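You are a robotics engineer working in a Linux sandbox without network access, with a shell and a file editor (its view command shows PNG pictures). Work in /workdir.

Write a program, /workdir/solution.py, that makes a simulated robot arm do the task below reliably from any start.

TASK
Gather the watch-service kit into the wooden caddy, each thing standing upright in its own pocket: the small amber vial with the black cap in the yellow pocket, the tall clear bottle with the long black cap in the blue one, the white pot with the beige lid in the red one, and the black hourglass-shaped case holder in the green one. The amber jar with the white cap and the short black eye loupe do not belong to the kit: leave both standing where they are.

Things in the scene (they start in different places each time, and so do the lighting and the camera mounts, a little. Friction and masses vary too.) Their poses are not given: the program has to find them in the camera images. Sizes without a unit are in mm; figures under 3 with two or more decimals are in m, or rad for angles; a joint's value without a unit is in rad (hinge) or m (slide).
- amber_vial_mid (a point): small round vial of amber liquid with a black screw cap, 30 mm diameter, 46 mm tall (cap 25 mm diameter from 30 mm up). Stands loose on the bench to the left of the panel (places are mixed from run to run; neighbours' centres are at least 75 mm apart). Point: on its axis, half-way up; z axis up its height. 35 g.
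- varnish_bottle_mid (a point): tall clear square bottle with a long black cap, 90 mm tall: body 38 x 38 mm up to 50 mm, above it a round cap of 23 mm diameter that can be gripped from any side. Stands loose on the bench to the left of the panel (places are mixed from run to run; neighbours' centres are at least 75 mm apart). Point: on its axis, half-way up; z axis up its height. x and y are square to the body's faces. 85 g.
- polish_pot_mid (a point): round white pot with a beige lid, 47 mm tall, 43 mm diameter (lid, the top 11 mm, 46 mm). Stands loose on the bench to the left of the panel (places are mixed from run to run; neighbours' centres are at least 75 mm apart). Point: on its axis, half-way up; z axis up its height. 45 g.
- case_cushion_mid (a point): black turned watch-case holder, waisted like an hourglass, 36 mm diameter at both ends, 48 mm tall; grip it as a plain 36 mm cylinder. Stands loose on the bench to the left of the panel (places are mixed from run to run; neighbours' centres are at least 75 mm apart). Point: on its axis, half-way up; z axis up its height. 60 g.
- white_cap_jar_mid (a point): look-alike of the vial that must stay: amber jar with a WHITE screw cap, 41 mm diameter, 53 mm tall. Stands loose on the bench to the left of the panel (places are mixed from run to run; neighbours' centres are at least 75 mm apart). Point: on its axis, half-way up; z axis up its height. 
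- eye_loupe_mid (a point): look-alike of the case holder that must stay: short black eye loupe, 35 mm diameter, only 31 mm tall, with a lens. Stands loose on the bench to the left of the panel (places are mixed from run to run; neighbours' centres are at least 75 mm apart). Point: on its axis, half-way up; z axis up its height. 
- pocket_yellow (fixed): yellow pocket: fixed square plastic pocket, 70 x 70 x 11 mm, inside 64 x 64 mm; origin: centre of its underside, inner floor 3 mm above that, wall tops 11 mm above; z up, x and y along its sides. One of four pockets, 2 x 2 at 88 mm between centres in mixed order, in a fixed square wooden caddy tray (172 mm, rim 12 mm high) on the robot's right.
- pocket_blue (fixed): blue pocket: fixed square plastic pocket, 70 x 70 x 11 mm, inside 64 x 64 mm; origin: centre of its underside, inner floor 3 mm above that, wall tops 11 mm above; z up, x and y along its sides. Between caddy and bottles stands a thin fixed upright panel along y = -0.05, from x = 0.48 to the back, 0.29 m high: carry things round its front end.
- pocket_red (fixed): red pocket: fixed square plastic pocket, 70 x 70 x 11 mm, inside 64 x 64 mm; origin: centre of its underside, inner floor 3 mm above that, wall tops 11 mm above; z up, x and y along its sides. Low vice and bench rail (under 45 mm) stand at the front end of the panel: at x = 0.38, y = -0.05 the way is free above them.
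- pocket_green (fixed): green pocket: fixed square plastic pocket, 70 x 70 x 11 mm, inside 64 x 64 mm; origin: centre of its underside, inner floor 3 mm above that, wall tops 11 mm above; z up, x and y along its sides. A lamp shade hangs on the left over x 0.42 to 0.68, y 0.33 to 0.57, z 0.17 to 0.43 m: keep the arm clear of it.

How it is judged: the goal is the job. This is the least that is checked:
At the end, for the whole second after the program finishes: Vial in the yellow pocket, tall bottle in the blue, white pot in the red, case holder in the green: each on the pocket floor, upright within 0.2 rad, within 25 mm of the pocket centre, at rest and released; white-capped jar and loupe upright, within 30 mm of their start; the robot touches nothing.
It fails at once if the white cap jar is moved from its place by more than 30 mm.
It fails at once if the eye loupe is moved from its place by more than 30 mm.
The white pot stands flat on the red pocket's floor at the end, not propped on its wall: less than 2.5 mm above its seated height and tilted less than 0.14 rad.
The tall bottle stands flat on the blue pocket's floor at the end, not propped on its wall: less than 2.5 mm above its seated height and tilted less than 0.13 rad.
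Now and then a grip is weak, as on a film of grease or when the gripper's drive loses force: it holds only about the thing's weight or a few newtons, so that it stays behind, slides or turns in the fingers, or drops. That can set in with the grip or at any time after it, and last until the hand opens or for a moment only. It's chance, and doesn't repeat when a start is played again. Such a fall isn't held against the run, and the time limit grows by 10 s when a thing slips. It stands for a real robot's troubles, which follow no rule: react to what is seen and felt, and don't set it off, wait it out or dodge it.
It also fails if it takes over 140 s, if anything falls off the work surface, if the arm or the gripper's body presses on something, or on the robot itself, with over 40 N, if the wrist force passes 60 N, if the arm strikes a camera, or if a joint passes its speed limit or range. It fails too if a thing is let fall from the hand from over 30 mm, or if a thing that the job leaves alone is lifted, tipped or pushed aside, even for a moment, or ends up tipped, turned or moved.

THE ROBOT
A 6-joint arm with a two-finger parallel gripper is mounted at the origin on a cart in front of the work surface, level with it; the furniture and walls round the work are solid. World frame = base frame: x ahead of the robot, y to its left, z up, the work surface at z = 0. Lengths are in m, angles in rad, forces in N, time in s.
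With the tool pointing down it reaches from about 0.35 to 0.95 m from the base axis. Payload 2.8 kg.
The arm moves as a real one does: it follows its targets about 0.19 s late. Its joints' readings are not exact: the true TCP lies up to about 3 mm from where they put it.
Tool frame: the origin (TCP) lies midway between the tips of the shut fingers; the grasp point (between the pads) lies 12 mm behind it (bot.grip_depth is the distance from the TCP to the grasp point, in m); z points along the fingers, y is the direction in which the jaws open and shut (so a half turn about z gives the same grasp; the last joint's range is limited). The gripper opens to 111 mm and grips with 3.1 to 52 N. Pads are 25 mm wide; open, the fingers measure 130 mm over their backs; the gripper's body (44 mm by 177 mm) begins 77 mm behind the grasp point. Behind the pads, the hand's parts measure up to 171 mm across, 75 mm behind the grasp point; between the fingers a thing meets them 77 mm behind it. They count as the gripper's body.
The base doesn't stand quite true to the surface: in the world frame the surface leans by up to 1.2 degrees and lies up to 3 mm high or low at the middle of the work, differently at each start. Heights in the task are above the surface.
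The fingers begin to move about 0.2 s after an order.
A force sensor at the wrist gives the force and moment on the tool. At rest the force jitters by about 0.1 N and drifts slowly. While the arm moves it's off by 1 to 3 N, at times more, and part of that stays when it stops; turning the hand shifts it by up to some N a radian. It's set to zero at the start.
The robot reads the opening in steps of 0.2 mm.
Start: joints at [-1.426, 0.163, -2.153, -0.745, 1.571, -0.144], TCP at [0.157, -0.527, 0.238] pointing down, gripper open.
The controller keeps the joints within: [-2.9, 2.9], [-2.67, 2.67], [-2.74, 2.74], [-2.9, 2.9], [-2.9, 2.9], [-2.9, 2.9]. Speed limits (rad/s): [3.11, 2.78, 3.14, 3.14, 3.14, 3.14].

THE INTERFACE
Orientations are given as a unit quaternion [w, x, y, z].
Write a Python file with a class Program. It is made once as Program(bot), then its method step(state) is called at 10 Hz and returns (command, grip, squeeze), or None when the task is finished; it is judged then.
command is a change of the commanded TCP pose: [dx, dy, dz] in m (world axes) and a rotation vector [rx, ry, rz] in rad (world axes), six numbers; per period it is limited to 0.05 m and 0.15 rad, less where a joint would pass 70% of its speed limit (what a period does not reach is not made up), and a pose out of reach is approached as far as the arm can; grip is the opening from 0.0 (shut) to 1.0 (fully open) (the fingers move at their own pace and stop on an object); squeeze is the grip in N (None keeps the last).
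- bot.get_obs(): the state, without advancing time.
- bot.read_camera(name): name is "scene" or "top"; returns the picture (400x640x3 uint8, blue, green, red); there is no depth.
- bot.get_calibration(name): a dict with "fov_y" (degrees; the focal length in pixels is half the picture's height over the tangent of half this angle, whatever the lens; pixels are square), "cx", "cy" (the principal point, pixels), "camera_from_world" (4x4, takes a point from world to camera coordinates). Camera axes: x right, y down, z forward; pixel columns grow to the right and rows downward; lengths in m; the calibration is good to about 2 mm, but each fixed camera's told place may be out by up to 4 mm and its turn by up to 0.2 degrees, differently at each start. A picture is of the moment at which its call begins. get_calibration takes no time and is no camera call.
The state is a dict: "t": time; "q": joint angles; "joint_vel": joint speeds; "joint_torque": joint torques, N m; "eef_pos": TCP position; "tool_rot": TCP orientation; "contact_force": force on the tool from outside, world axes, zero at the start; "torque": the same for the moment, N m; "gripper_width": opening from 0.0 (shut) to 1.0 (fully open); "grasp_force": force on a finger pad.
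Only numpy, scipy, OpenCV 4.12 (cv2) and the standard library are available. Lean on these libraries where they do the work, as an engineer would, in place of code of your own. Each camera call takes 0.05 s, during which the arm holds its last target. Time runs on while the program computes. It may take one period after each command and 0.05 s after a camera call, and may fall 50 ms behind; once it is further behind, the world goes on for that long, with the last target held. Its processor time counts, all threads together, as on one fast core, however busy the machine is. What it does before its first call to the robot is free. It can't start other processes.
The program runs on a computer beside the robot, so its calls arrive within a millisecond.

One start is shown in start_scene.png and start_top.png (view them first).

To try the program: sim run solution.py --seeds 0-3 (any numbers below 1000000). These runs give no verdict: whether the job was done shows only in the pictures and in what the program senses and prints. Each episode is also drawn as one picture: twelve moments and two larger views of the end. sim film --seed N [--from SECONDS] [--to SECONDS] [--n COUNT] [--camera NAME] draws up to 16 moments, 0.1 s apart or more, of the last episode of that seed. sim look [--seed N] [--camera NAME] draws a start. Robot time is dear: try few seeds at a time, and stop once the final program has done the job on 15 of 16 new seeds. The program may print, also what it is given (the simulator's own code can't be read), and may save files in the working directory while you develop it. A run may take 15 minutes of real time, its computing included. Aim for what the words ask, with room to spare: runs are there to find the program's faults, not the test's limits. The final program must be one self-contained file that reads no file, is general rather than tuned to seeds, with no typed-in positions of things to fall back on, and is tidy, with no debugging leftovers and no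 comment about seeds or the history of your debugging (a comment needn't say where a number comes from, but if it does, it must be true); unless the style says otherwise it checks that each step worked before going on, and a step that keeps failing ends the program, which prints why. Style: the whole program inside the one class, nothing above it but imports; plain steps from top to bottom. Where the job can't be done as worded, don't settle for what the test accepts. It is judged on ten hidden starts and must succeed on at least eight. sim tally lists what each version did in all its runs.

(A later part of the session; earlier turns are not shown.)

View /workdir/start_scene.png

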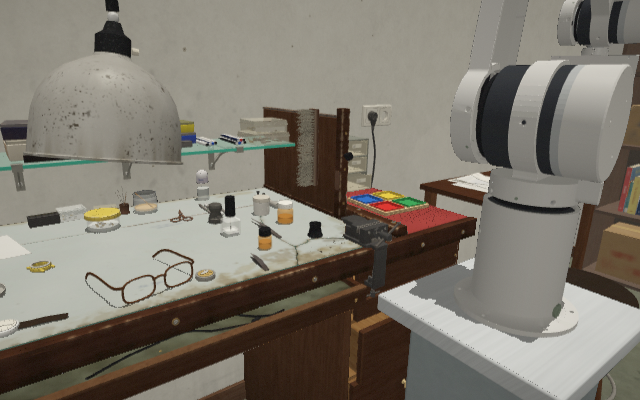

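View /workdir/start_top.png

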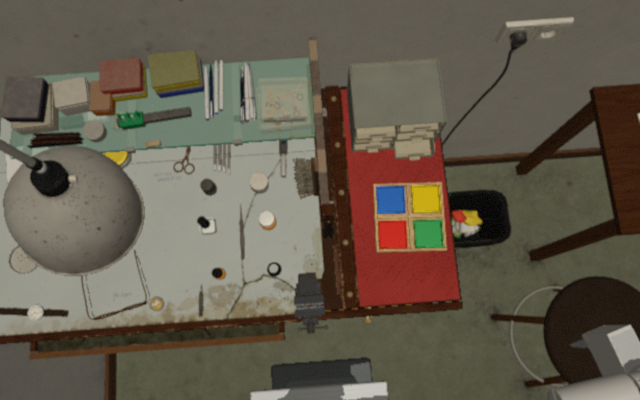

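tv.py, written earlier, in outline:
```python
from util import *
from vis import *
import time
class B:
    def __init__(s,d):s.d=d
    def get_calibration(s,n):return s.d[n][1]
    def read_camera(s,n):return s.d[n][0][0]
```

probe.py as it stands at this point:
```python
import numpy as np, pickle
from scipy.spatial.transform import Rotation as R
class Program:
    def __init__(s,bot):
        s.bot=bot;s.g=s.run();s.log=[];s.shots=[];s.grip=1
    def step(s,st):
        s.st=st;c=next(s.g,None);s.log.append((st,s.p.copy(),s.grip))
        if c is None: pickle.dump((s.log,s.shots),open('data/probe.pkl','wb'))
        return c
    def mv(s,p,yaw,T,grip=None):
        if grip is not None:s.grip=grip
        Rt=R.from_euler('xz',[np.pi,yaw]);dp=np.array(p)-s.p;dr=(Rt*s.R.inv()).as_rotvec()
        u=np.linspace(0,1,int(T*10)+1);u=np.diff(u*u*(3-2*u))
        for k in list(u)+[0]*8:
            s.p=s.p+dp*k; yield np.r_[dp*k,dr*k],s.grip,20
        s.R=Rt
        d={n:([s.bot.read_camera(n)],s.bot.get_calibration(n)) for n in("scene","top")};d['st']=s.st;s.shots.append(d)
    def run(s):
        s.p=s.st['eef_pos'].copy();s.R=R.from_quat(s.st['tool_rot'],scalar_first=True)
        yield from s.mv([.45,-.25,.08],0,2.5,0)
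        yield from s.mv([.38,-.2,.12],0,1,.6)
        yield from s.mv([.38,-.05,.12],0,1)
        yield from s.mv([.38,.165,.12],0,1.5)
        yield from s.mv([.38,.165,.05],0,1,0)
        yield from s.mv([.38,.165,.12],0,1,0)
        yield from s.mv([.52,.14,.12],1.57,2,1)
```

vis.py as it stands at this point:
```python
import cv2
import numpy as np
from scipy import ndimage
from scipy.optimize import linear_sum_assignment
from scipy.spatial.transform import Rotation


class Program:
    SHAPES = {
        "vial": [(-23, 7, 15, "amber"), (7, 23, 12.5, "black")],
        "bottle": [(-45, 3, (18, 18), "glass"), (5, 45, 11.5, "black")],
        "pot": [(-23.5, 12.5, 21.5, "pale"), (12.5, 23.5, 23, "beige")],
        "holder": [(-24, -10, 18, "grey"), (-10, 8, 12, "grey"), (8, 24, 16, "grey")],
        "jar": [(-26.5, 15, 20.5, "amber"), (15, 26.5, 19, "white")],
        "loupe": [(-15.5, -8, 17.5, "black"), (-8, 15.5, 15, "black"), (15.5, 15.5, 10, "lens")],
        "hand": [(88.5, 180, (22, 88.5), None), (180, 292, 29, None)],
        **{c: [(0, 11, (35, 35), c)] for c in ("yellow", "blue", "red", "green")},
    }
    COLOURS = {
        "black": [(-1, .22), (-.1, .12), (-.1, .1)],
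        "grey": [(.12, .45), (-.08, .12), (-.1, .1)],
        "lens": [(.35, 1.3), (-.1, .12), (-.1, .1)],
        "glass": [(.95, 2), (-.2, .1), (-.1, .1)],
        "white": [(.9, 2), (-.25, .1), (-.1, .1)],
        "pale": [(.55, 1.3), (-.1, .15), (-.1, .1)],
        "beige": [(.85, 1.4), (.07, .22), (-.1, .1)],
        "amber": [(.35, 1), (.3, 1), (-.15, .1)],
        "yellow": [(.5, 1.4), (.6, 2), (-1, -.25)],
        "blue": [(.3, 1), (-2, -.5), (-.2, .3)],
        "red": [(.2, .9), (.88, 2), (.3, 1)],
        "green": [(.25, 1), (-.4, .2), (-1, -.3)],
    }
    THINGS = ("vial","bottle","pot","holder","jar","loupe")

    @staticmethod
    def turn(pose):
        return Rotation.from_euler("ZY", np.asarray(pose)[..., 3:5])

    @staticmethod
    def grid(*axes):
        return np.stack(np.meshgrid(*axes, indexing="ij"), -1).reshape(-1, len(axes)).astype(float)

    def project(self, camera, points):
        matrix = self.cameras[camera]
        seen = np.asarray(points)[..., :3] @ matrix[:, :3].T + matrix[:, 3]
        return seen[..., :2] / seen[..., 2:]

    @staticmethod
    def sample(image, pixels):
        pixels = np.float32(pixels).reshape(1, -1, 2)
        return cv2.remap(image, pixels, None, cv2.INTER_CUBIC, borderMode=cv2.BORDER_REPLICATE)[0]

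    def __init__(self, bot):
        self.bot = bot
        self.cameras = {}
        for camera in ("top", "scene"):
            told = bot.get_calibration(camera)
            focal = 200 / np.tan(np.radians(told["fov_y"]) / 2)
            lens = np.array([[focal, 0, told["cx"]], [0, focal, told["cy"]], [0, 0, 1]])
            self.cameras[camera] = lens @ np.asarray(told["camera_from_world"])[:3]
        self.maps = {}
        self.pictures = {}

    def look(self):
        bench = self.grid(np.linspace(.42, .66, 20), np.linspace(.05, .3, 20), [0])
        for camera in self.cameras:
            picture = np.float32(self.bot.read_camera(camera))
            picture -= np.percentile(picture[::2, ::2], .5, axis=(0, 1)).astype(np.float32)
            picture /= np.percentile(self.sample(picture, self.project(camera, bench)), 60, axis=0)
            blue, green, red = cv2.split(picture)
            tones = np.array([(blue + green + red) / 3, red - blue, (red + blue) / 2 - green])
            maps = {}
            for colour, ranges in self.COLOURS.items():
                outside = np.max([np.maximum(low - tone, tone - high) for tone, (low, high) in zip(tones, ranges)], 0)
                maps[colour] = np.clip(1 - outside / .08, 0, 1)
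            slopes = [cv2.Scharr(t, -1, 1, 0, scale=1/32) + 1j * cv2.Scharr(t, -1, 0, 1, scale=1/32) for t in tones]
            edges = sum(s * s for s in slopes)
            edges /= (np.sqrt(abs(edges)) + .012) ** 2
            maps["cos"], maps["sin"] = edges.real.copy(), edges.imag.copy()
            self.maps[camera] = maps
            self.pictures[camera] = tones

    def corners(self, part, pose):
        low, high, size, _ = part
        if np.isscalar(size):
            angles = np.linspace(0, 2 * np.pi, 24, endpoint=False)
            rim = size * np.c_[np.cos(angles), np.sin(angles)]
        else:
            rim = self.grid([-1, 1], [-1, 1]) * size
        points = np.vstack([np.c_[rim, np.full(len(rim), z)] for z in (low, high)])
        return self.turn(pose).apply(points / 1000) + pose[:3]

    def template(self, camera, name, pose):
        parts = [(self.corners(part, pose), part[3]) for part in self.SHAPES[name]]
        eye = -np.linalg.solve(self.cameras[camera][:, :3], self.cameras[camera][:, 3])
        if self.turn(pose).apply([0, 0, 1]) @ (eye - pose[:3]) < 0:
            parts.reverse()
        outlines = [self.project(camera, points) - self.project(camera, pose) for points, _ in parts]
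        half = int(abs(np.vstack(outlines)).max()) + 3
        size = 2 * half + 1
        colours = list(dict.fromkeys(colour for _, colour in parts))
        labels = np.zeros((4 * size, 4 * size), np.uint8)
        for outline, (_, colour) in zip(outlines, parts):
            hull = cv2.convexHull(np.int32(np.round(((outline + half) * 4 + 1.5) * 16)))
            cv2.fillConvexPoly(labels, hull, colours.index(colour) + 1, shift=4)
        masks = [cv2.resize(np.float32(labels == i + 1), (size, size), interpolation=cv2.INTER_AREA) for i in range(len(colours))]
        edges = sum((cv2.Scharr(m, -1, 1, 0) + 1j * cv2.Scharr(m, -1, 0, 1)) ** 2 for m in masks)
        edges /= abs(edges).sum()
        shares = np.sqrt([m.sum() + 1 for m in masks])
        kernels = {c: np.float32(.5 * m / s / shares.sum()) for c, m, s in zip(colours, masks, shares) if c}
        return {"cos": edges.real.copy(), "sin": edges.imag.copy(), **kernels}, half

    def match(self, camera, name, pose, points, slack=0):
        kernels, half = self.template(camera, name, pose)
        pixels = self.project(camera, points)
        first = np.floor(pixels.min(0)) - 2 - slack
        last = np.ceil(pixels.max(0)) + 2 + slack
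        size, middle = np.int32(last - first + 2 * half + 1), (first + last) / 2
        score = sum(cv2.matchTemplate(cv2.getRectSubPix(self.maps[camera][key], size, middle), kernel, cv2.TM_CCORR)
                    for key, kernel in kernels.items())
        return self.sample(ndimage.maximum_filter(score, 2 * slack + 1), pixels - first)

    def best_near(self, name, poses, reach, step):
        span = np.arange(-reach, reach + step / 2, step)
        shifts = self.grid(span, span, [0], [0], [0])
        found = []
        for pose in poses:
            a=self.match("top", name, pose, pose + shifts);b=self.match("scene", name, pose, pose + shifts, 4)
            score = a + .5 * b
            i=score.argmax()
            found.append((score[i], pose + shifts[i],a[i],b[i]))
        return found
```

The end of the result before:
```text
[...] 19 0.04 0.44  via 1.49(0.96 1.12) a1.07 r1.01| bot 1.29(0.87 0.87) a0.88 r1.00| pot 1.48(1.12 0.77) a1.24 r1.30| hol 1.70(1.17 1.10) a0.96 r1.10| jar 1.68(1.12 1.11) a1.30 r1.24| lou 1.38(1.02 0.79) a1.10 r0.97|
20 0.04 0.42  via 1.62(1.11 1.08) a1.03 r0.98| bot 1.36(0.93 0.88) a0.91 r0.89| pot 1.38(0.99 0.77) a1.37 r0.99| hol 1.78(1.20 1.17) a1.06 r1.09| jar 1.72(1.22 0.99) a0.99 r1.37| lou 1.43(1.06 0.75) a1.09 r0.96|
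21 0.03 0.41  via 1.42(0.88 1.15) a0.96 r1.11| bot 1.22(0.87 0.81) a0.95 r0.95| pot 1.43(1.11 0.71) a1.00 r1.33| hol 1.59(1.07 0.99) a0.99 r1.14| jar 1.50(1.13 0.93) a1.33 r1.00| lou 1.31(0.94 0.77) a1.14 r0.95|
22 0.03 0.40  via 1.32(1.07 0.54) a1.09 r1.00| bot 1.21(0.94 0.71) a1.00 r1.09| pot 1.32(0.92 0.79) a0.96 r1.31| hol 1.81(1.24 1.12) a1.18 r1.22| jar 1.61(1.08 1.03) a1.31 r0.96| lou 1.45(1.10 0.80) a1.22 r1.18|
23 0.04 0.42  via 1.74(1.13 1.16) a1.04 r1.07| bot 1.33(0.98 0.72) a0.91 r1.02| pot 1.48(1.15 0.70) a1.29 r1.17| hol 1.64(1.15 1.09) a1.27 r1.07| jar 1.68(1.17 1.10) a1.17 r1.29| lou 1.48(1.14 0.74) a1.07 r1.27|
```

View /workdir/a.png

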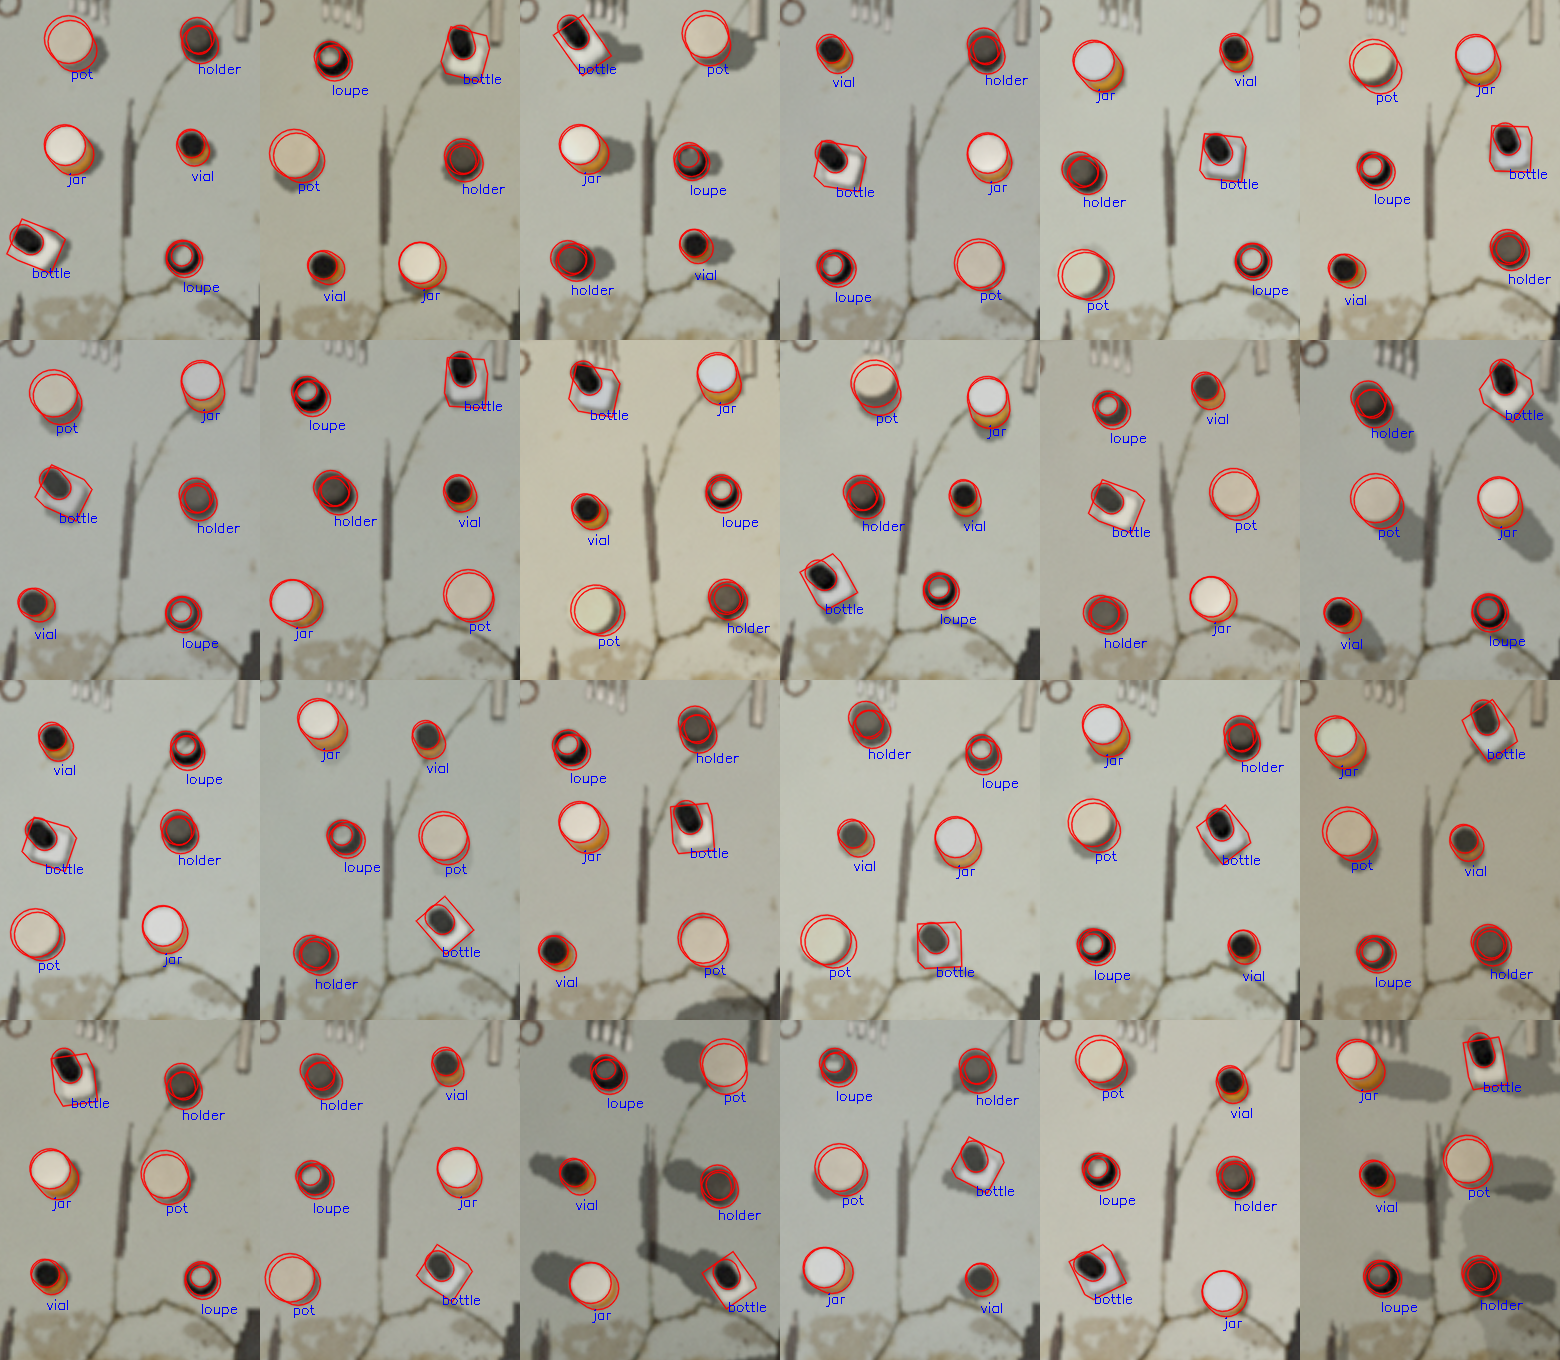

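```bash
cd /workdir; sed -i 's/"pot": \[.*/"pot": [(-23.5, 23.5, 21.5, "pale"), (21, 23.5, 22.5, "beige")],/; s/"beige": \[(.85, 1.4), (.07, .22)/"beige": [(1, 1.4), (.07, .22)/' vis.py
cat > th.py <<'E'
from tv import *
log,sh=pickle.load(open('data/probe.pkl','rb'))
for d in sh:
    P=Program(B(d));P.look();st=d['st'];M=Rotation.from_quat(st['tool_rot'],scalar_first=True).as_matrix()
    pose=np.r_[st['eef_pos'],np.arctan2(M[1,0],M[0,0]),0];o=[]
    for c in P.cameras:
        sp=np.arange(-.012,.0121,.0004);g=P.grid(sp,sp);s=P.match(c,'hand',pose,pose[:3]+g@d[c][1]['camera_from_world'][:2,:3]);o+=[g[s.argmax()]*1000,round(float(s.max()),2)]
    print(pose,*o,M[:2,2]*1000)
tiles=[]
for s in range(24):
    d=load(s);P=Program(B(d));P.look();n='pot'
    G=lambda n:P.best_near(n,P.grid(np.arange(.42,.67,.06),np.arange(.07,.26,.06),[.024],[0],[0]),.03,.002)
    j=max(G('jar'),key=lambda f:f[0]);F=sorted(G('pot'),key=lambda f:-f[0]);f=[f for f in F if np.linalg.norm(f[1]-j[1])>.05][0]
    print(s,'%.2f %.2f %.2f'%(j[0],f[0],[g for g in F if np.linalg.norm(f[1]-g[1])>.05][0][0]),end=' | ')
    p=P.best_near(n,[f[1]],.004,.0005)[0][1]
    vis=cv2.resize(d['top'][0][0],None,fx=5,fy=5,interpolation=cv2.INTER_CUBIC);draw(P,'top',vis,n,p,5);u=np.int32(P.project('top',p)*5);tiles.append(vis[u[1]-90:u[1]+90,u[0]-90:u[0]+90])
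cv2.imwrite('a.png',np.vstack([np.hstack(tiles[i:i+8]) for i in range(0,24,8)]))
E
python3 th.py
```

View /workdir/a.png

```text
[ 0.45 -0.25  0.08 -0.    0.  ] [-1.2 -6. ] 0.63 [-0.4  0.8] 0.38 [ 1.53 -0.19]
[ 0.38 -0.2   0.12 -0.    0.  ] [-0.4 -6. ] 0.71 [ 0.4 -0.8] 0.42 [ 1.76 -0.35]
[ 0.38 -0.05  0.12 -0.    0.  ] [-1.2 -5.2] 0.59 [-0.8  0.4] 0.4 [1.44 0.32]
[ 0.38  0.16  0.12 -0.    0.  ] [-4.8 -4.4] 0.47 [-1.6 -2.4] 0.41 [-0.37 -0.08]
[ 0.38  0.16  0.05 -0.    0.  ] [-4.8 -4.4] 0.4 [-2.  -2.8] 0.49 [0.07 0.02]
[0.38 0.16 0.12 0.   0.  ] [-4.4 -4.8] 0.47 [-1.6 -2.8] 0.42 [-0.68 -0.06]
[0.52 0.14 0.12 1.57 0.  ] [-2.8 -5.2] 0.42 [-2.8 -2.8] 0.36 [0.13 0.1 ]
0 1.49 1.63 1.15 | 1 1.69 1.68 1.11 | 2 1.65 1.47 1.12 | 3 1.70 1.68 1.31 | 4 1.46 1.52 1.03 | 5 1.56 1.44 1.05 | 6 1.58 1.59 1.09 | 7 1.53 1.70 1.05 | 8 1.64 1.37 0.96 | 9 1.45 1.52 1.05 | 10 1.65 1.61 1.17 | 11 1.74 1.52 1.28 | 12 1.55 1.67 1.04 | 13 1.64 1.71 1.31 | 14 1.60 1.60 1.20 | 15 1.50 1.52 1.03 | 16 1.46 1.55 1.05 | 17 1.63 1.62 1.10 | 18 1.65 1.71 1.23 | 19 1.67 1.68 1.20 | 20 1.71 1.54 1.32 | 21 1.50 1.64 1.03 | 22 1.62 1.52 0.99 | 23 1.69 1.59 1.21 |
```

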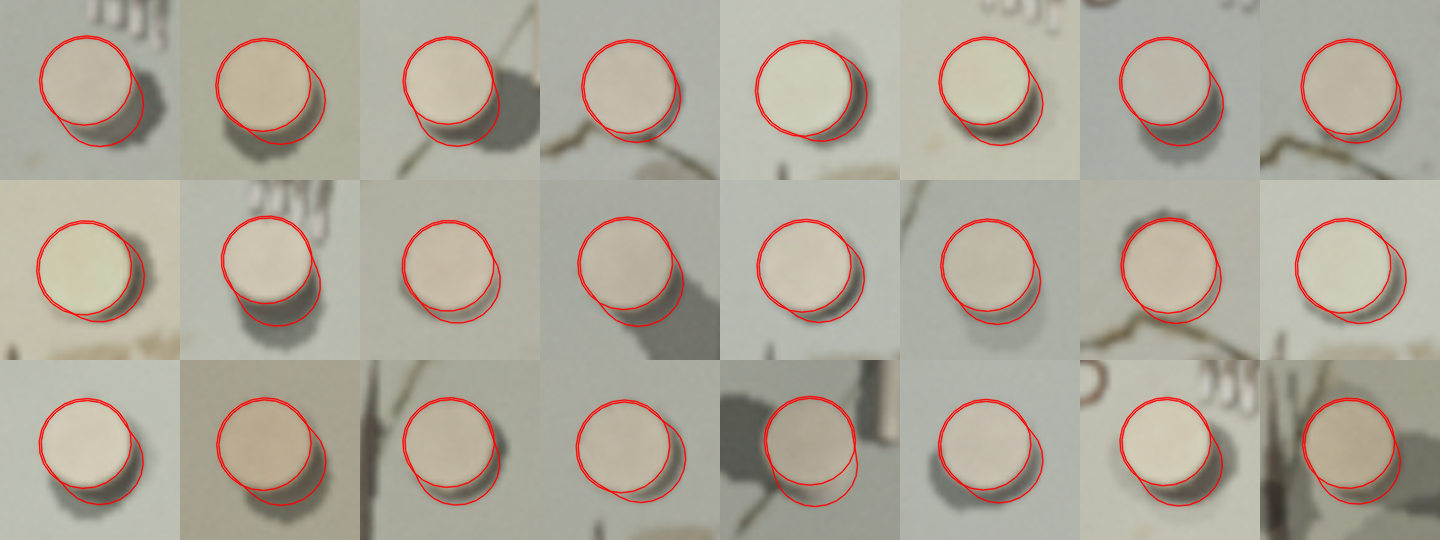

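```bash
cd /workdir; cat > solution.py <<'E'
import cv2
import numpy as np
from scipy import ndimage
from scipy.spatial.transform import Rotation


class Program:
    """Gathers the watch-service kit into the caddy.

    A pose is [x, y, z, yaw, lean]: a turn about the vertical, then a lean about the turned y axis.
    A thing's pose is that of its middle; the hand's is that of the TCP, with the jaws along y.
    The steps are generators that yield one command per period; job() gives their order.
    """

    class Failed(Exception):
        """A step did not work; the text says why."""

    KIT = {"vial": "yellow", "bottle": "blue", "pot": "red", "holder": "green"}
    # Radius and half height, m.
    SIZES = {"vial": (.015, .023), "bottle": (.019, .045), "pot": (.023, .0235),
             "holder": (.018, .024), "jar": (.0205, .0265), "loupe": (.0175, .0155)}
    # Parts as the cameras see them, mm: bottom, top, radius (or half sides), colour.
    SHAPES = {
        "vial": [(-23, 7, 15, "amber"), (7, 23, 12.5, "black")],
        "bottle": [(-45, 3, (18, 18), "glass"), (5, 45, 11.5, "black")],
        "pot": [(-23.5, 23.5, 21.5, "pale"), (21, 23.5, 22.5, "beige")],
        "holder": [(-24, -10, 18, "grey"), (-10, 8, 12, "grey"), (8, 24, 16, "grey")],
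        "jar": [(-26.5, 15, 20.5, "amber"), (15, 26.5, 19, "white")],
        "loupe": [(-15.5, -8, 17.5, "black"), (-8, 15.5, 15, "black"), (15.5, 15.5, 10, "lens")],
        "hand": [(88.5, 180, (22, 88.5), "side"), (180, 180, (22, 88.5), "back"), (180, 292, 29, "wrist")],
        **{colour: [(0, 11, (35, 35), colour)] for colour in KIT.values()},
    }
    # Ranges of brightness, red over blue and purple over green; the bench is (1, 0, 0).
    COLOURS = {
        "black": [(-1, .22), (-.1, .12), (-.1, .1)],
        "grey": [(.12, .45), (-.08, .12), (-.1, .1)],
        "lens": [(.35, 1.3), (-.1, .12), (-.1, .1)],
        "glass": [(.95, 2), (-.2, .1), (-.1, .1)],
        "white": [(.9, 2), (-.25, .1), (-.1, .1)],
        "pale": [(.55, 1.3), (-.1, .15), (-.1, .1)],
        "beige": [(1, 1.4), (.07, .22), (-.1, .1)],
        "amber": [(.35, 1), (.3, 1), (-.15, .1)],
        "yellow": [(.5, 1.4), (.6, 2), (-1, -.25)],
        "blue": [(.3, 1), (-2, -.5), (-.2, .3)],
        "red": [(.2, .9), (.88, 2), (.3, 1)],
        "green": [(.25, 1), (-.4, .2), (-1, -.3)],
    }
    # Room kept free round the fixed furniture, m: x from, x to, y from, y to, top.
    FURNITURE = {
        "panel": (.478, 1, -.064, -.036, .29),
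        "brush on the panel": (.54, .63, -.04, .014, .29),
        "glass shelf": (.7, 1, -.04, .7, .24),
        "lamp": (.42, .68, .33, .57, .6),
        "cabinet": (.7, 1, -.35, -.11, .18),
        "open drawer": (.675, .7, -.33, -.22, .05),
        "vice": (.27, .415, -.03, .045, .045),
        "rail": (.3, 1, -.112, -.03, .045),
    }
    MAP_CORNER, MAP_CELL, MAP_SHAPE = np.array([0, -.7]), .002, (500, 700)
    GATE = np.array([.41, -.05, .12, 0, 0])   # in front of the panel's end
    PARK = np.array([.27, -.42, .14, 0, 0])   # hides nothing from either camera
    SQUEEZE = 20
    FULL_OPENING = .111
    POCKET_FLOOR = .003
    TRIES = 5

    def __init__(self, bot):
        cv2.setNumThreads(1)
        self.bot = bot
        self.cameras = {}
        for camera in ("top", "scene"):
            told = bot.get_calibration(camera)
            focal = 200 / np.tan(np.radians(told["fov_y"]) / 2)
            lens = np.array([[focal, 0, told["cx"]], [0, focal, told["cy"]], [0, 0, 1]])
            self.cameras[camera] = lens @ np.asarray(told["camera_from_world"])[:3]
        self.things, self.pockets = {}, {}
        self.plane = np.zeros(3)
        self.opening = .07
        self.steps = self.job()

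    def step(self, state):
        self.state = state
        try:
            return next(self.steps, None)
        except self.Failed as reason:
            print(f"Stopped: {reason}")
            return None

    # ---------------------------------------------------------------- the job

    def job(self):
        self.take_bearings()
        self.pose = np.r_[self.sent_place, self.sent_turn.as_euler("ZYX")[:2]]
        self.first_views = self.look()
        yield from self.travel(self.GATE)
        self.align_cameras(self.look())
        self.find_things(self.first_views)
        self.find_pockets(self.first_views)
        self.find_surface(self.first_views)

        order = sorted(self.KIT, key=lambda name: self.apart(self.things[name], self.GATE))
        tries = dict.fromkeys(order, 0)
        while name := next((name for name in order if not self.seated(name)), None):
            tries[name] += 1
            if tries[name] > self.TRIES:
                raise self.Failed(f"the {name} is not in its pocket after {self.TRIES} tries")
            try:
                yield from self.transfer(name)
                yield from self.travel(self.GATE)
                self.confirm_kit(self.look(), name)
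            except self.Failed as reason:
                print(f"Try {tries[name]} for the {name}: {reason}")
                yield from self.travel(self.PARK)
                self.search_kit(self.look(), name)
        print("All four things are seen standing in their pockets.")

    def transfer(self, name):
        """Moves a standing thing into its pocket, or stands a fallen one up."""
        pick, place, target, width = self.plan_grasp(name)
        self.opening = width + .026
        yield from self.travel(pick)
        yield from self.reach_down(pick)
        try:
            grip = yield from self.grasp(width)
            yield from self.travel(place, name, grip)
            yield from self.set_down(place, grip)
            self.things[name] = target
        except self.Failed:
            yield from self.release(width)
            raise
        yield from self.release(width)

    def reach_down(self, pick):
        rest = self.lift_force()
        blocked = yield from self.follow([pick], .12, lambda: self.lift_force() > rest + 8)
        if blocked:
            raise self.Failed("the fingers met something on the way down")
        yield from self.settle()

    def grasp(self, width):
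        self.opening = 0
        yield from self.wait(8)
        if abs(self.width() - width) > .006:
            raise self.Failed(f"the fingers shut to {self.width() * 1000:.0f} mm, not {width * 1000:.0f} mm")
        return self.width()

    def set_down(self, place, grip):
        up = np.array([0, 0, 1, 0, 0])
        rest = self.lift_force()
        touched = yield from self.follow([place + .007 * up], .05, lambda: self.lift_force() > rest + 5)
        if not touched:
            yield from self.follow([place - .007 * up], .012, lambda: self.lift_force() > rest + 2.5)

    def release(self, width):
        self.opening = width + .022
        yield from self.wait(6)
        if self.width() < self.opening - .004:
            raise self.Failed("the fingers did not open")

    def seated(self, name):
        """Whether the thing was last seen upright and inside its pocket's walls."""
        pose, pocket = self.things[name], self.pockets[self.KIT[name]]
        offset = self.turn(pocket).inv().apply(pose[:3] - pocket[:3])
        return pose[4] == 0 and abs(offset[:2]).max() + self.SIZES[name][0] < .031

    # ---------------------------------------------------------------- moving

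    def width(self):
        return self.state["gripper_width"] * self.FULL_OPENING

    def lift_force(self):
        return self.state["contact_force"][2]

    def take_bearings(self):
        """With the arm at rest, counts further commands from where it really is."""
        self.sent_place = np.array(self.state["eef_pos"])
        self.sent_turn = Rotation.from_quat(self.state["tool_rot"], scalar_first=True)

    def command(self, pose):
        turn = self.turn(pose) * Rotation.from_euler("x", np.pi)
        change = np.r_[pose[:3] - self.sent_place, (turn * self.sent_turn.inv()).as_rotvec()]
        self.pose, self.sent_place, self.sent_turn = pose, pose[:3], turn
        return change, self.opening / self.FULL_OPENING, self.SQUEEZE

    def wait(self, periods):
        for _ in range(periods):
            yield self.command(self.pose)

    def settle(self):
        for _ in range(3):
            for _ in range(8):
                yield self.command(self.pose)
                if np.linalg.norm(self.state["eef_pos"] - self.pose[:3]) < .0015:
                    return
            self.take_bearings()
        raise self.Failed("the hand does not reach its target")

    def follow(self, poses, speed, stop=lambda: False):
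        """Moves smoothly through the poses; halts where the hand is and returns True once stop() holds."""
        poses = np.vstack([self.pose, poses])
        path = self.resample(poses, int(self.lengths(poses)[-1] / speed * 10) + 2)
        path = np.pad(path, ((2, 3), (0, 0)), "edge")
        for pose in ndimage.gaussian_filter1d(path, 1.2, axis=0, mode="nearest", radius=3):
            yield self.command(pose)
            if stop():
                yield self.command(np.r_[self.state["eef_pos"], pose[3:]])
                return True
        return False

    def travel(self, goal, held=None, grip=None):
        """Brings the hand over the goal, round the panel if need be, clear of all that stands about."""
        path = self.plan_route(goal, held)
        if (yield from self.follow(path, .18 if held else .28, lambda: held and self.width() < grip / 2)):
            raise self.Failed("it slipped out of the fingers")
        yield from self.settle()

    # ---------------------------------------------------------------- planning

    def plan_grasp(self, name):
        """Returns the roomiest hand poses for pick and place, the thing's pose after, and the grip width."""
        thing, pocket = self.things[name], self.pockets[self.KIT[name]]
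        radius, half = self.SIZES[name]
        lying, by_cap = thing[4] != 0, name == "bottle" and thing[4] == 0
        width, above_base = (.023, .058) if by_cap else (2 * radius, .017)
        tcp = thing[:3] + self.turn(thing).apply([0, 0, above_base - half])
        spots = [pocket[:3] + [0, 0, self.POCKET_FLOOR]]
        if lying:
            tcp[2] += .015 - radius
            picks = self.grid(*tcp, thing[3], np.sign(thing[4]) * np.radians([15, 30, 45, 60]))
            free = self.grid(np.arange(.38, .6, .04), [-.28, -.2, .1, .14, .18, .22])
            spots = np.c_[free, self.surface(free)]
        else:
            picks = self.grid(*tcp, np.radians(np.arange(-90, 91, 10)), [0, -.2, .2])

        maps = self.clearance_maps(name)
        pick_room = self.room(picks, maps, width + .026)
        options = []
        for pick, room in zip(picks, pick_room):
            turns = np.radians(np.arange(-150, 151, 15)) - pick[3]
            if by_cap:
                turns = pocket[3] - thing[3] + np.arange(-3, 4) * np.pi / 2
            targets = np.array([[*spot + [0, 0, half], thing[3] + turn, 0] for spot in spots for turn in turns])
            places = pick + targets - thing
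            places[:, :3] = targets[:, :3] + (self.turn(targets) * self.turn(thing).inv()).apply(tcp - thing[:3])
            rooms = self.room(places, maps, width + .022) if room else np.zeros(len(places))
            merit = (np.minimum(room, rooms) + .1 * (room + rooms)
                     - .002 * (abs(pick[3]) + abs(places[:, 3])) - (0 if lying else .03 * abs(pick[4]))
                     - .02 * self.apart(places, pick))
            options += [(merit[i], pick, places[i], targets[i]) for i in np.flatnonzero(rooms)]
        if not options:
            raise self.Failed("there is no room for the hand to take it")
        return *max(options, key=lambda option: option[0])[1:], width

    def plan_route(self, goal, held):
        heights = self.widen(self.height_map(held), .016) + (.015 if held else .025)
        load = None
        if held:
            load = np.vstack([self.corners(part, self.things[held]) for part in self.SHAPES[held]])
            load = self.turn(self.pose).inv().apply(load - self.pose[:3])
        stops = [self.pose, goal]
        if (self.pose[1] - self.GATE[1]) * (goal[1] - self.GATE[1]) < -1e-4:
            stops.insert(1, self.GATE)
        path = np.vstack([self.plan_leg(a, b, heights, load) for a, b in zip(stops, stops[1:])])
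        path[0, 2], path[-1, 2] = max(path[0, 2], self.pose[2]), max(path[-1, 2], goal[2])
        along = self.lengths(path * [1, 1, 0, 1, 1])
        ramps = np.maximum(abs(along[:, None] - along) - .015, 0)
        path[:, 2] = (path[:, 2] - ramps).max(1)
        return np.vstack([path[0] + [0, 0, .008, 0, 0], path])

    def plan_leg(self, start, end, heights, load):
        """Of the ways on one side of the panel, returns a short and low one, at the height it needs."""
        side = np.sign(start[1] + end[1] - 2 * self.GATE[1])
        vias = self.grid(np.arange(.37, .58, .04), self.GATE[1] + side * np.arange(.1, .27, .04), 0)
        ways = [[start, end]] + [[start, np.r_[via, like[3:]], end] for via in vias for like in (start, end)]
        ways = np.array([self.resample(np.array(way) * [1, 1, 0, 1, 1], 30) for way in ways])
        points, in_reach = self.arm_points(ways.reshape(-1, 5), max(self.width(), self.opening), load)
        ways[..., 2] = self.overlap(points, heights).reshape(len(ways), -1)
        costs = [self.lengths(way)[-1] * (1 + 20 * way[:, 2].mean()) + np.sum(~reached)
                 for way, reached in zip(ways, in_reach.reshape(len(ways), -1))]
        return ways[np.argmin(costs)]

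    def height_map(self, without):
        """Heights of the surface, the furniture, the caddy and all things but one."""
        cells = self.grid(*map(np.arange, self.MAP_SHAPE)) * self.MAP_CELL + self.MAP_CORNER
        heights = np.float32(self.surface(cells).reshape(self.MAP_SHAPE))
        solids = [self.grid(box[:2], box[2:4], box[4] + self.surface(np.array(box[0:3:2])))
                  for box in self.FURNITURE.values()]
        solids += [self.corners((0, 12, (44, 44), None), pose) for pose in self.pockets.values()]
        solids += [self.corners(part, pose) for name, pose in self.things.items() if name != without
                   for part in self.SHAPES[name]]
        for solid in sorted(solids, key=lambda solid: solid[:, 2].max()):
            cv2.fillConvexPoly(heights, cv2.convexHull(self.cell(solid)[:, ::-1].copy()), solid[:, 2].max())
        return heights

    def widen(self, heights, margin):
        size = 2 * round(margin / self.MAP_CELL) + 1
        return cv2.dilate(heights, cv2.getStructuringElement(cv2.MORPH_ELLIPSE, (size, size)))

    def clearance_maps(self, without):
        heights = self.height_map(without)
        return {margin: self.widen(heights, margin) + min(margin / 3, .006) for margin in np.arange(.004, .03, .004)}

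    def room(self, poses, maps, opening):
        """The widest margin that the arm keeps in each pose; zero where it collides or cannot reach."""
        points, in_reach = self.arm_points(poses, opening)
        return in_reach * np.max([margin * (self.overlap(points, maps[margin]) < 0) for margin in maps], 0)

    def cell(self, points):
        cells = np.int32((points[..., :2] - self.MAP_CORNER) / self.MAP_CELL + .5)
        return np.clip(cells, 0, np.int32(self.MAP_SHAPE) - 1)

    def overlap(self, points, heights):
        """How far each cloud of points must rise to clear the heights."""
        cells = self.cell(points)
        return (heights[cells[..., 0], cells[..., 1]] - points[..., 2]).max(-1)

    def arm_points(self, poses, opening, load=None):
        """Points on the fingers, hand, wrist and load for each pose, and whether the joints can take it."""
        sides = np.outer([-1, 1], [opening / 2, opening / 2 + .01]).ravel()
        hand = [self.grid([-.0125, .0125], sides, [0, .03, .06]),
                self.grid([-.022, .022], np.linspace(-.0885, .0885, 9), [.087, .133, .18]),
                self.grid(0, np.linspace(-.0885, .0885, 9), .087),
                self.grid([-.026, .026], [-.026, .026], [.19, .29])]
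        turns = self.turn(poses).as_matrix()
        hand = np.vstack(hand if load is None else hand + [load]) @ turns.transpose(0, 2, 1) + poses[:, None, :3]

        wrist = poses[:, :3] + .227 * turns[:, :, 2]
        swing = np.arctan2(wrist[:, 1], wrist[:, 0]) - np.arcsin(.079 / np.hypot(wrist[:, 0], wrist[:, 1]))
        left = np.c_[-np.sin(swing), np.cos(swing), 0 * swing]
        ahead = np.cross(left, turns[:, :, 2])
        bend = np.linalg.norm(ahead, axis=1)
        ahead /= bend[:, None]
        link = np.vstack([self.grid(np.linspace(-.16, -.04, 6), [-.032, .032], [-.03, .03]),
                          self.grid([-.264, -.174], np.linspace(-.135, .015, 7), [-.04, .04])])
        link = link @ np.stack([ahead, left, np.cross(ahead, left)], 1) + wrist[:, None]

        stretch = np.sqrt(abs(((wrist - .219 * ahead - [0, 0, .294]) ** 2).sum(1) - .079 ** 2))
        twist = (ahead * turns[:, :, 0]).sum(1)
        in_reach = (stretch > .175) & (stretch < .74) & (bend > .45) & (ahead[:, 2] < .3) & (twist > -.9)
        return np.concatenate([hand, link], 1), in_reach

    # ---------------------------------------------------------------- finding things

    def align_cameras(self, views):
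        """Shifts each camera so that it sees the hand where the joints put it."""
        hand = np.r_[self.state["eef_pos"], self.pose[3:]]
        span = np.arange(-.014, .014, .0004)
        for camera, matrix in self.cameras.items():
            shifts = self.grid(span, span) @ np.asarray(self.bot.get_calibration(camera)["camera_from_world"])[:2, :3]
            scores = self.match(views, camera, "hand", hand, hand[:3] + shifts)
            if scores.max() < .2:
                raise self.Failed(f"the {camera} camera does not see the hand")
            matrix[:, 3] += matrix[:, :3] @ shifts[scores.argmax()]

    def find_things(self, views):
        """Gives each thing, best match first, a place on the bench that no other has taken."""
        found = []
        for name, (_, half) in self.SIZES.items():
            poses = self.grid(np.arange(.42, .67, .06), np.arange(.07, .3, .06), half, self.yaws(name), 0)
            found += [(*self.best_near(views, name, [pose], .03, .002), name) for pose in poses]
        for score, pose, name in sorted(found, key=lambda entry: -entry[0]):
            taken = any(self.apart(pose, other) < .05 for other in self.things.values())
            if score > .9 and name not in self.things and not taken:
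                self.things[name] = self.refine(views, name, pose)[1]
        if missing := set(self.SIZES) - set(self.things):
            raise self.Failed(f"not found on the bench: {', '.join(missing)}")
        self.first_places = dict(self.things)

    def find_pockets(self, views):
        area = self.grid(np.arange(.35, .72, .004), np.arange(-.35, -.1, .004), 0, 0, 0)
        for colour in self.KIT.values():
            cover = self.sample(cv2.blur(views["top"][colour], (25, 25)), self.project("top", area))
            if cover.max() < .6:
                raise self.Failed(f"the {colour} pocket is not to be seen")
            poses = self.grid(*area[cover.argmax(), :3], np.arange(-.8, .8, .04), 0)
            self.pockets[colour] = self.best_near(views, colour, poses, .012, .0005)[1]
        middle = np.mean(list(self.pockets.values()), 0)
        if any(abs(self.apart(pose, middle) - .088 / np.sqrt(2)) > .005 for pose in self.pockets.values()):
            raise self.Failed("the four pockets seen do not form the caddy")

    def find_surface(self, views):
        """Finds the lean and height of the surface at which both cameras agree on all that stands on it."""
        slopes = np.linspace(-.021, .021, 15)
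        planes = self.grid(np.linspace(-.007, .007, 29), slopes, slopes)
        merit = -.02 * ((planes / [.004, .012, .012]) ** 2).sum(1)
        seen = {**self.things, **self.pockets}
        for name, pose in seen.items():
            rises = planes @ [1, pose[0] - .53, pose[1]]
            merit += self.match(views, "scene", name, pose, self.along_sight(pose, rises))
        self.plane = planes[merit.argmax()]
        for pose in seen.values():
            pose[:3] = self.along_sight(pose, self.surface(pose))[0]

    def surface(self, points):
        return self.plane[0] + (points[..., :2] - [.53, 0]) @ self.plane[1:]

    def confirm_kit(self, views, moved):
        score, pose = self.best_near(views, moved, [self.things[moved]], .016, .0005)
        if score < .9:
            raise self.Failed("it is not seen standing where it was put")
        self.things[moved] = pose

    def search_kit(self, views, name):
        """Looks for a lost thing, standing or lying, where it began and wherever the picture has changed."""
        change = np.linalg.norm(views["top"]["tones"] - self.first_views["top"]["tones"], axis=0)
        change = cv2.blur(np.float32(change > .08), (9, 9))
        spots = self.grid(np.arange(.32, .71, .016), np.arange(-.35, .36, .016))
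        spots = np.c_[spots, self.surface(spots)]
        likely = self.sample(change, self.project("top", spots + [0, 0, .025])) > .6
        likely |= self.apart(spots, self.first_places[name]) < .03
        for other, pose in self.things.items():
            likely &= (self.apart(spots, pose) > .035) | (other == name)
        radius, half = self.SIZES[name]
        ways = np.vstack([self.grid(0, 0, half, self.yaws(name), 0),
                          self.grid(0, 0, radius, np.radians(np.arange(-80, 81, 20)), [-np.pi / 2, np.pi / 2])])
        found = [self.best_near(views, name, [np.r_[spot, 0, 0] + way], .01, .002)
                 for spot in spots[likely] for way in ways]
        found = [self.refine(views, name, pose) for _, pose in sorted(found, key=lambda entry: -entry[0])[:6]]
        score, pose = max(found, key=lambda entry: entry[0])
        if score < .9:
            raise self.Failed(f"the {name} is nowhere to be seen")
        self.things[name] = pose

    @staticmethod
    def yaws(name):
        return [-.5, 0, .5] if name == "bottle" else 0

    def refine(self, views, name, pose):
        turns = np.arange(-.4, .41, .05) if name == "bottle" or pose[4] else 0
        return self.best_near(views, name, pose + self.grid(0, 0, 0, turns, 0), .004, .0005)

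    def best_near(self, views, name, poses, reach, step):
        """The best score and pose within reach of the poses; the top view places, the side view supports."""
        span = np.arange(-reach, reach + step / 2, step)
        shifts = self.grid(span, span, 0, 0, 0)
        found = []
        for pose in poses:
            scores = (self.match(views, "top", name, pose, pose + shifts)
                      + .5 * self.match(views, "scene", name, pose, pose + shifts, slack=4))
            found.append((scores.max(), pose + shifts[scores.argmax()]))
        return max(found, key=lambda entry: entry[0])

    # ---------------------------------------------------------------- pictures

    def look(self):
        """For each camera, maps of the colours and of edge direction, freed of haze and tinted light."""
        bench = self.grid(np.linspace(.42, .66, 20), np.linspace(.05, .3, 20), 0)
        views = {}
        for camera in self.cameras:
            picture = np.float32(self.bot.read_camera(camera))
            picture -= np.percentile(picture[::2, ::2], .5, axis=(0, 1))
            picture /= np.percentile(self.sample(picture, self.project(camera, bench)), 60, axis=0)
            blue, green, red = cv2.split(picture)
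            tones = np.array([(blue + green + red) / 3, red - blue, (red + blue) / 2 - green])
            edges = self.edges(tones)
            edges /= (np.sqrt(abs(edges)) + .012) ** 2
            views[camera] = {"tones": tones, "cos": edges.real.copy(), "sin": edges.imag.copy()}
            for colour, ranges in self.COLOURS.items():
                outside = [np.maximum(low - tone, tone - high) for tone, (low, high) in zip(tones, ranges)]
                views[camera][colour] = np.clip(1 - np.max(outside, 0) / .08, 0, 1)
        return views

    def match(self, views, camera, name, pose, points, slack=0):
        """How well the shape, as it looks in the pose, fits at each point, give or take slack pixels."""
        kernels, half = self.template(camera, name, pose)
        pixels = self.project(camera, points)
        first, last = np.floor(pixels.min(0)) - 2 - slack, np.ceil(pixels.max(0)) + 2 + slack
        size, middle = np.int32(last - first + 2 * half + 1), (first + last) / 2
        scores = sum(cv2.matchTemplate(cv2.getRectSubPix(views[camera][key], size, middle), kernel, cv2.TM_CCORR)
                     for key, kernel in kernels.items() if key in views[camera])
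        return self.sample(ndimage.maximum_filter(scores, 2 * slack + 1), pixels - first)

    def template(self, camera, name, pose):
        """Draws the shape; returns weights for its outline and its colours, and their half size in pixels."""
        parts = self.SHAPES[name]
        if self.turn(pose).apply([0, 0, 1]) @ (self.eye(camera) - pose[:3]) < 0:
            parts = parts[::-1]
        outlines = [self.project(camera, self.corners(part, pose)) - self.project(camera, pose) for part in parts]
        half = int(abs(np.vstack(outlines)).max()) + 3
        colours = list(dict.fromkeys(part[3] for part in parts))
        labels = np.zeros((8 * half + 4, 8 * half + 4), np.uint8)
        for outline, part in zip(outlines, parts):
            hull = cv2.convexHull(np.int32(np.round(((outline + half) * 4 + 1.5) * 16)))
            cv2.fillConvexPoly(labels, hull, colours.index(part[3]) + 1, shift=4)
        masks = [cv2.resize(np.float32(labels == i + 1), None, fx=.25, fy=.25, interpolation=cv2.INTER_AREA)
                 for i in range(len(colours))]
        edges = self.edges(masks)
        edges /= abs(edges).sum()
        shares = np.sqrt([mask.sum() + 1 for mask in masks])
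        kernels = {colour: .5 * mask / share / shares.sum() for colour, mask, share in zip(colours, masks, shares)}
        return {"cos": edges.real.copy(), "sin": edges.imag.copy(), **kernels}, half

    @staticmethod
    def edges(layers):
        """The squared complex gradient, which is the same for an edge from light to dark and back."""
        return sum((cv2.Scharr(layer, -1, 1, 0) + 1j * cv2.Scharr(layer, -1, 0, 1)) ** 2 for layer in layers) / 32 ** 2

    @staticmethod
    def sample(image, pixels):
        return cv2.remap(image, np.float32(pixels)[None], None, cv2.INTER_CUBIC, borderMode=cv2.BORDER_REPLICATE)[0]

    # ---------------------------------------------------------------- geometry

    def project(self, camera, points):
        seen = points[..., :3] @ self.cameras[camera][:, :3].T + self.cameras[camera][:, 3]
        return seen[..., :2] / seen[..., 2:]

    def eye(self, camera):
        return -np.linalg.solve(self.cameras[camera][:, :3], self.cameras[camera][:, 3])

    def along_sight(self, pose, rises):
        """Points higher than the pose by the rises that the top camera sees in the same place."""
        sight = self.eye("top") - pose[:3]
        return pose[:3] + np.outer(rises, sight / sight[2])

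    def corners(self, part, pose):
        low, high, size, _ = part
        if np.isscalar(size):
            angles = np.linspace(0, 2 * np.pi, 24, endpoint=False)
            rim = size * np.c_[np.cos(angles), np.sin(angles)]
        else:
            rim = self.grid([-1, 1], [-1, 1]) * size
        points = np.vstack([np.c_[rim, np.full(len(rim), z)] for z in (low, high)])
        return self.turn(pose).apply(points / 1000) + pose[:3]

    def resample(self, poses, count):
        along = self.lengths(poses)
        return np.column_stack([np.interp(np.linspace(0, along[-1], count), along, column) for column in poses.T])

    @staticmethod
    def lengths(poses):
        """Distance along the poses, with a radian counted as some way of travel."""
        return np.r_[0, np.cumsum(np.linalg.norm(np.diff(poses, axis=0) * [1, 1, 1, .2, .35], axis=1))]

    @staticmethod
    def apart(a, b):
        return np.linalg.norm(a[..., :2] - b[..., :2], axis=-1)

    @staticmethod
    def turn(pose):
        return Rotation.from_euler("ZY", pose[..., 3:5])

    @staticmethod
    def grid(*axes):
        return np.stack(np.meshgrid(*axes, indexing="ij"), -1).reshape(-1, len(axes)).astype(float)
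E
cat > devtail.py <<'E'

import pickle,time
np.set_printoptions(precision=4,suppress=True,linewidth=200)
Base=Program
class Spy:
    def __init__(s,b,P): s.b=b;s.P=P
    def get_calibration(s,n): return s.b.get_calibration(n)
    def read_camera(s,n):
        im=s.b.read_camera(n);s.P.shots.append((n,im,s.P.state,{k:v.copy() for k,v in s.P.things.items()}));return im
class Program(Base):
    def __init__(s,bot):
        s.log=[];s.shots=[];s.ev=[];s.fn='data/r_%d.pkl'%time.time_ns();print(s.fn);super().__init__(Spy(bot,s))
    def dump(s):
        pickle.dump(dict(log=s.log,shots=s.shots,ev=s.ev,cal={n:s.bot.get_calibration(n) for n in s.cameras},cams=s.cameras,things=s.things,pockets=s.pockets,plane=s.plane,first=getattr(s,'first_places',None)),open(s.fn,'wb'))
    def step(s,st):
        try: c=super().step(st)
        except Exception: s.dump();raise
        s.log.append((st,s.pose.copy(),s.opening))
        if c is None or st['t']>139 or np.linalg.norm(st['contact_force'])>35: s.dump()
        return c
    def say(s,*a): print('%.1f'%s.state['t'],*a);s.ev.append((s.state['t'],a))
    def align_cameras(s,v):
        e=[s.eye(c) for c in s.cameras];super().align_cameras(v);s.say('shift',*[((s.eye(c)-x)*1000).round(1) for c,x in zip(s.cameras,e)])
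    def find_surface(s,v): super().find_surface(v);s.say('plane',s.plane)
    def plan_grasp(s,n):
        r=super().plan_grasp(n);s.say(n,'pick',r[0].round(3),'place',r[1].round(3));return r
    def set_down(s,place,*a):
        r=yield from super().set_down(place,*a);s.say('  down dz %.1f w %.1f gf %.1f'%((s.state['eef_pos'][2]-place[2])*1000,s.width()*1000,s.state['grasp_force']));return r
    def confirm_kit(s,v,n):
        sc,p=s.best_near(v,n,[s.things[n]],.016,.0005);s.say('  seen %.2f'%sc,((p-s.things[n])[:2]*1000).round(1));super().confirm_kit(v,n)
    def search_kit(s,v,n):
        super().search_kit(v,n);s.say('  FOUND',n,s.things[n],s.refine(v,n,s.things[n])[0])
E
cat > go.sh <<'E'
cat solution.py devtail.py $2 > dev.py; sim run dev.py --seeds $1 > o.txt; grep -v -e data/r_ -e printed: o.txt | sed 's/(forces smoothed.*limit)//'
python3 - <<'P'
import re,os
for s,f in re.findall(r'seed (\d+): .*?(data/r_\d+.pkl)',open('o.txt').read(),re.S):
    if os.path.exists(f): os.rename(f,'data/run%s.pkl'%s)
P
E
cat > dry.py <<'E'
# offline: perception + planning on saved starts
from tv import B,load,np,time
from solution import Program
np.set_printoptions(precision=3)
for s in range(24):
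    P=Program(B(load(s)));t=time.process_time();v=P.look();P.find_things(v);P.find_pockets(v);P.find_surface(v)
    pk=np.array(list(P.pockets.values()));print(s,'%.2fs'%(time.process_time()-t),P.plane,P.apart(pk,pk.mean(0))*1000,pk[:,3])
    P.state={'gripper_width':.4}
    for n in sorted(P.KIT,key=lambda n:P.apart(P.things[n],P.GATE)):
        t=time.process_time();pick,place,tg,w=P.plan_grasp(n);t1=time.process_time()-t;m=P.clearance_maps(n);r=P.room(np.array([pick,place]),m,w+.024)
        P.pose=P.GATE;P.opening=w+.026;a=P.plan_route(pick,None);P.pose=pick;P.opening=0;t=time.process_time();b=P.plan_route(place,n);t2=time.process_time()-t;P.things[n]=tg;P.pose=place;c=P.plan_route(P.GATE,None)
        if s<2 or r.min()<.02 or max(a[:,2].max(),b[:,2].max(),c[:,2].max())>.145 or pick[4]: print('   ',n,pick,place,r,'z %.3f %.3f %.3f len %.2f t %.2f %.2f'%(a[:,2].max(),b[:,2].max(),c[:,2].max(),P.lengths(b)[-1],t1,t2))
E
OMP_NUM_THREADS=1 python3 dry.py
```

```text
0 0.93s [0.001 0.009 0.006] [62.739 61.937 62.282 62.553] [-0.12 -0.12 -0.12 -0.12]
    vial [ 0.55   0.097  0.019 -0.873  0.   ] [ 0.598 -0.299  0.02   0.     0.   ] [0.028 0.028] z 0.128 0.075 0.120 len 0.68 t 0.09 0.07
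Traceback (most recent call last):
  File "/workdir/dry.py", line 10, in <module>
    t=time.process_time();pick,place,tg,w=P.plan_grasp(n);t1=time.process_time()-t;m=P.clearance_maps(n);r=P.room(np.array([pick,place]),m,w+.024)
                                          ~~~~~~~~~~~~^^^
  File "/workdir/solution.py", line 251, in plan_grasp
    raise self.Failed("there is no room for the hand to take it")
solution.Program.Failed: there is no room for the hand to take it
```

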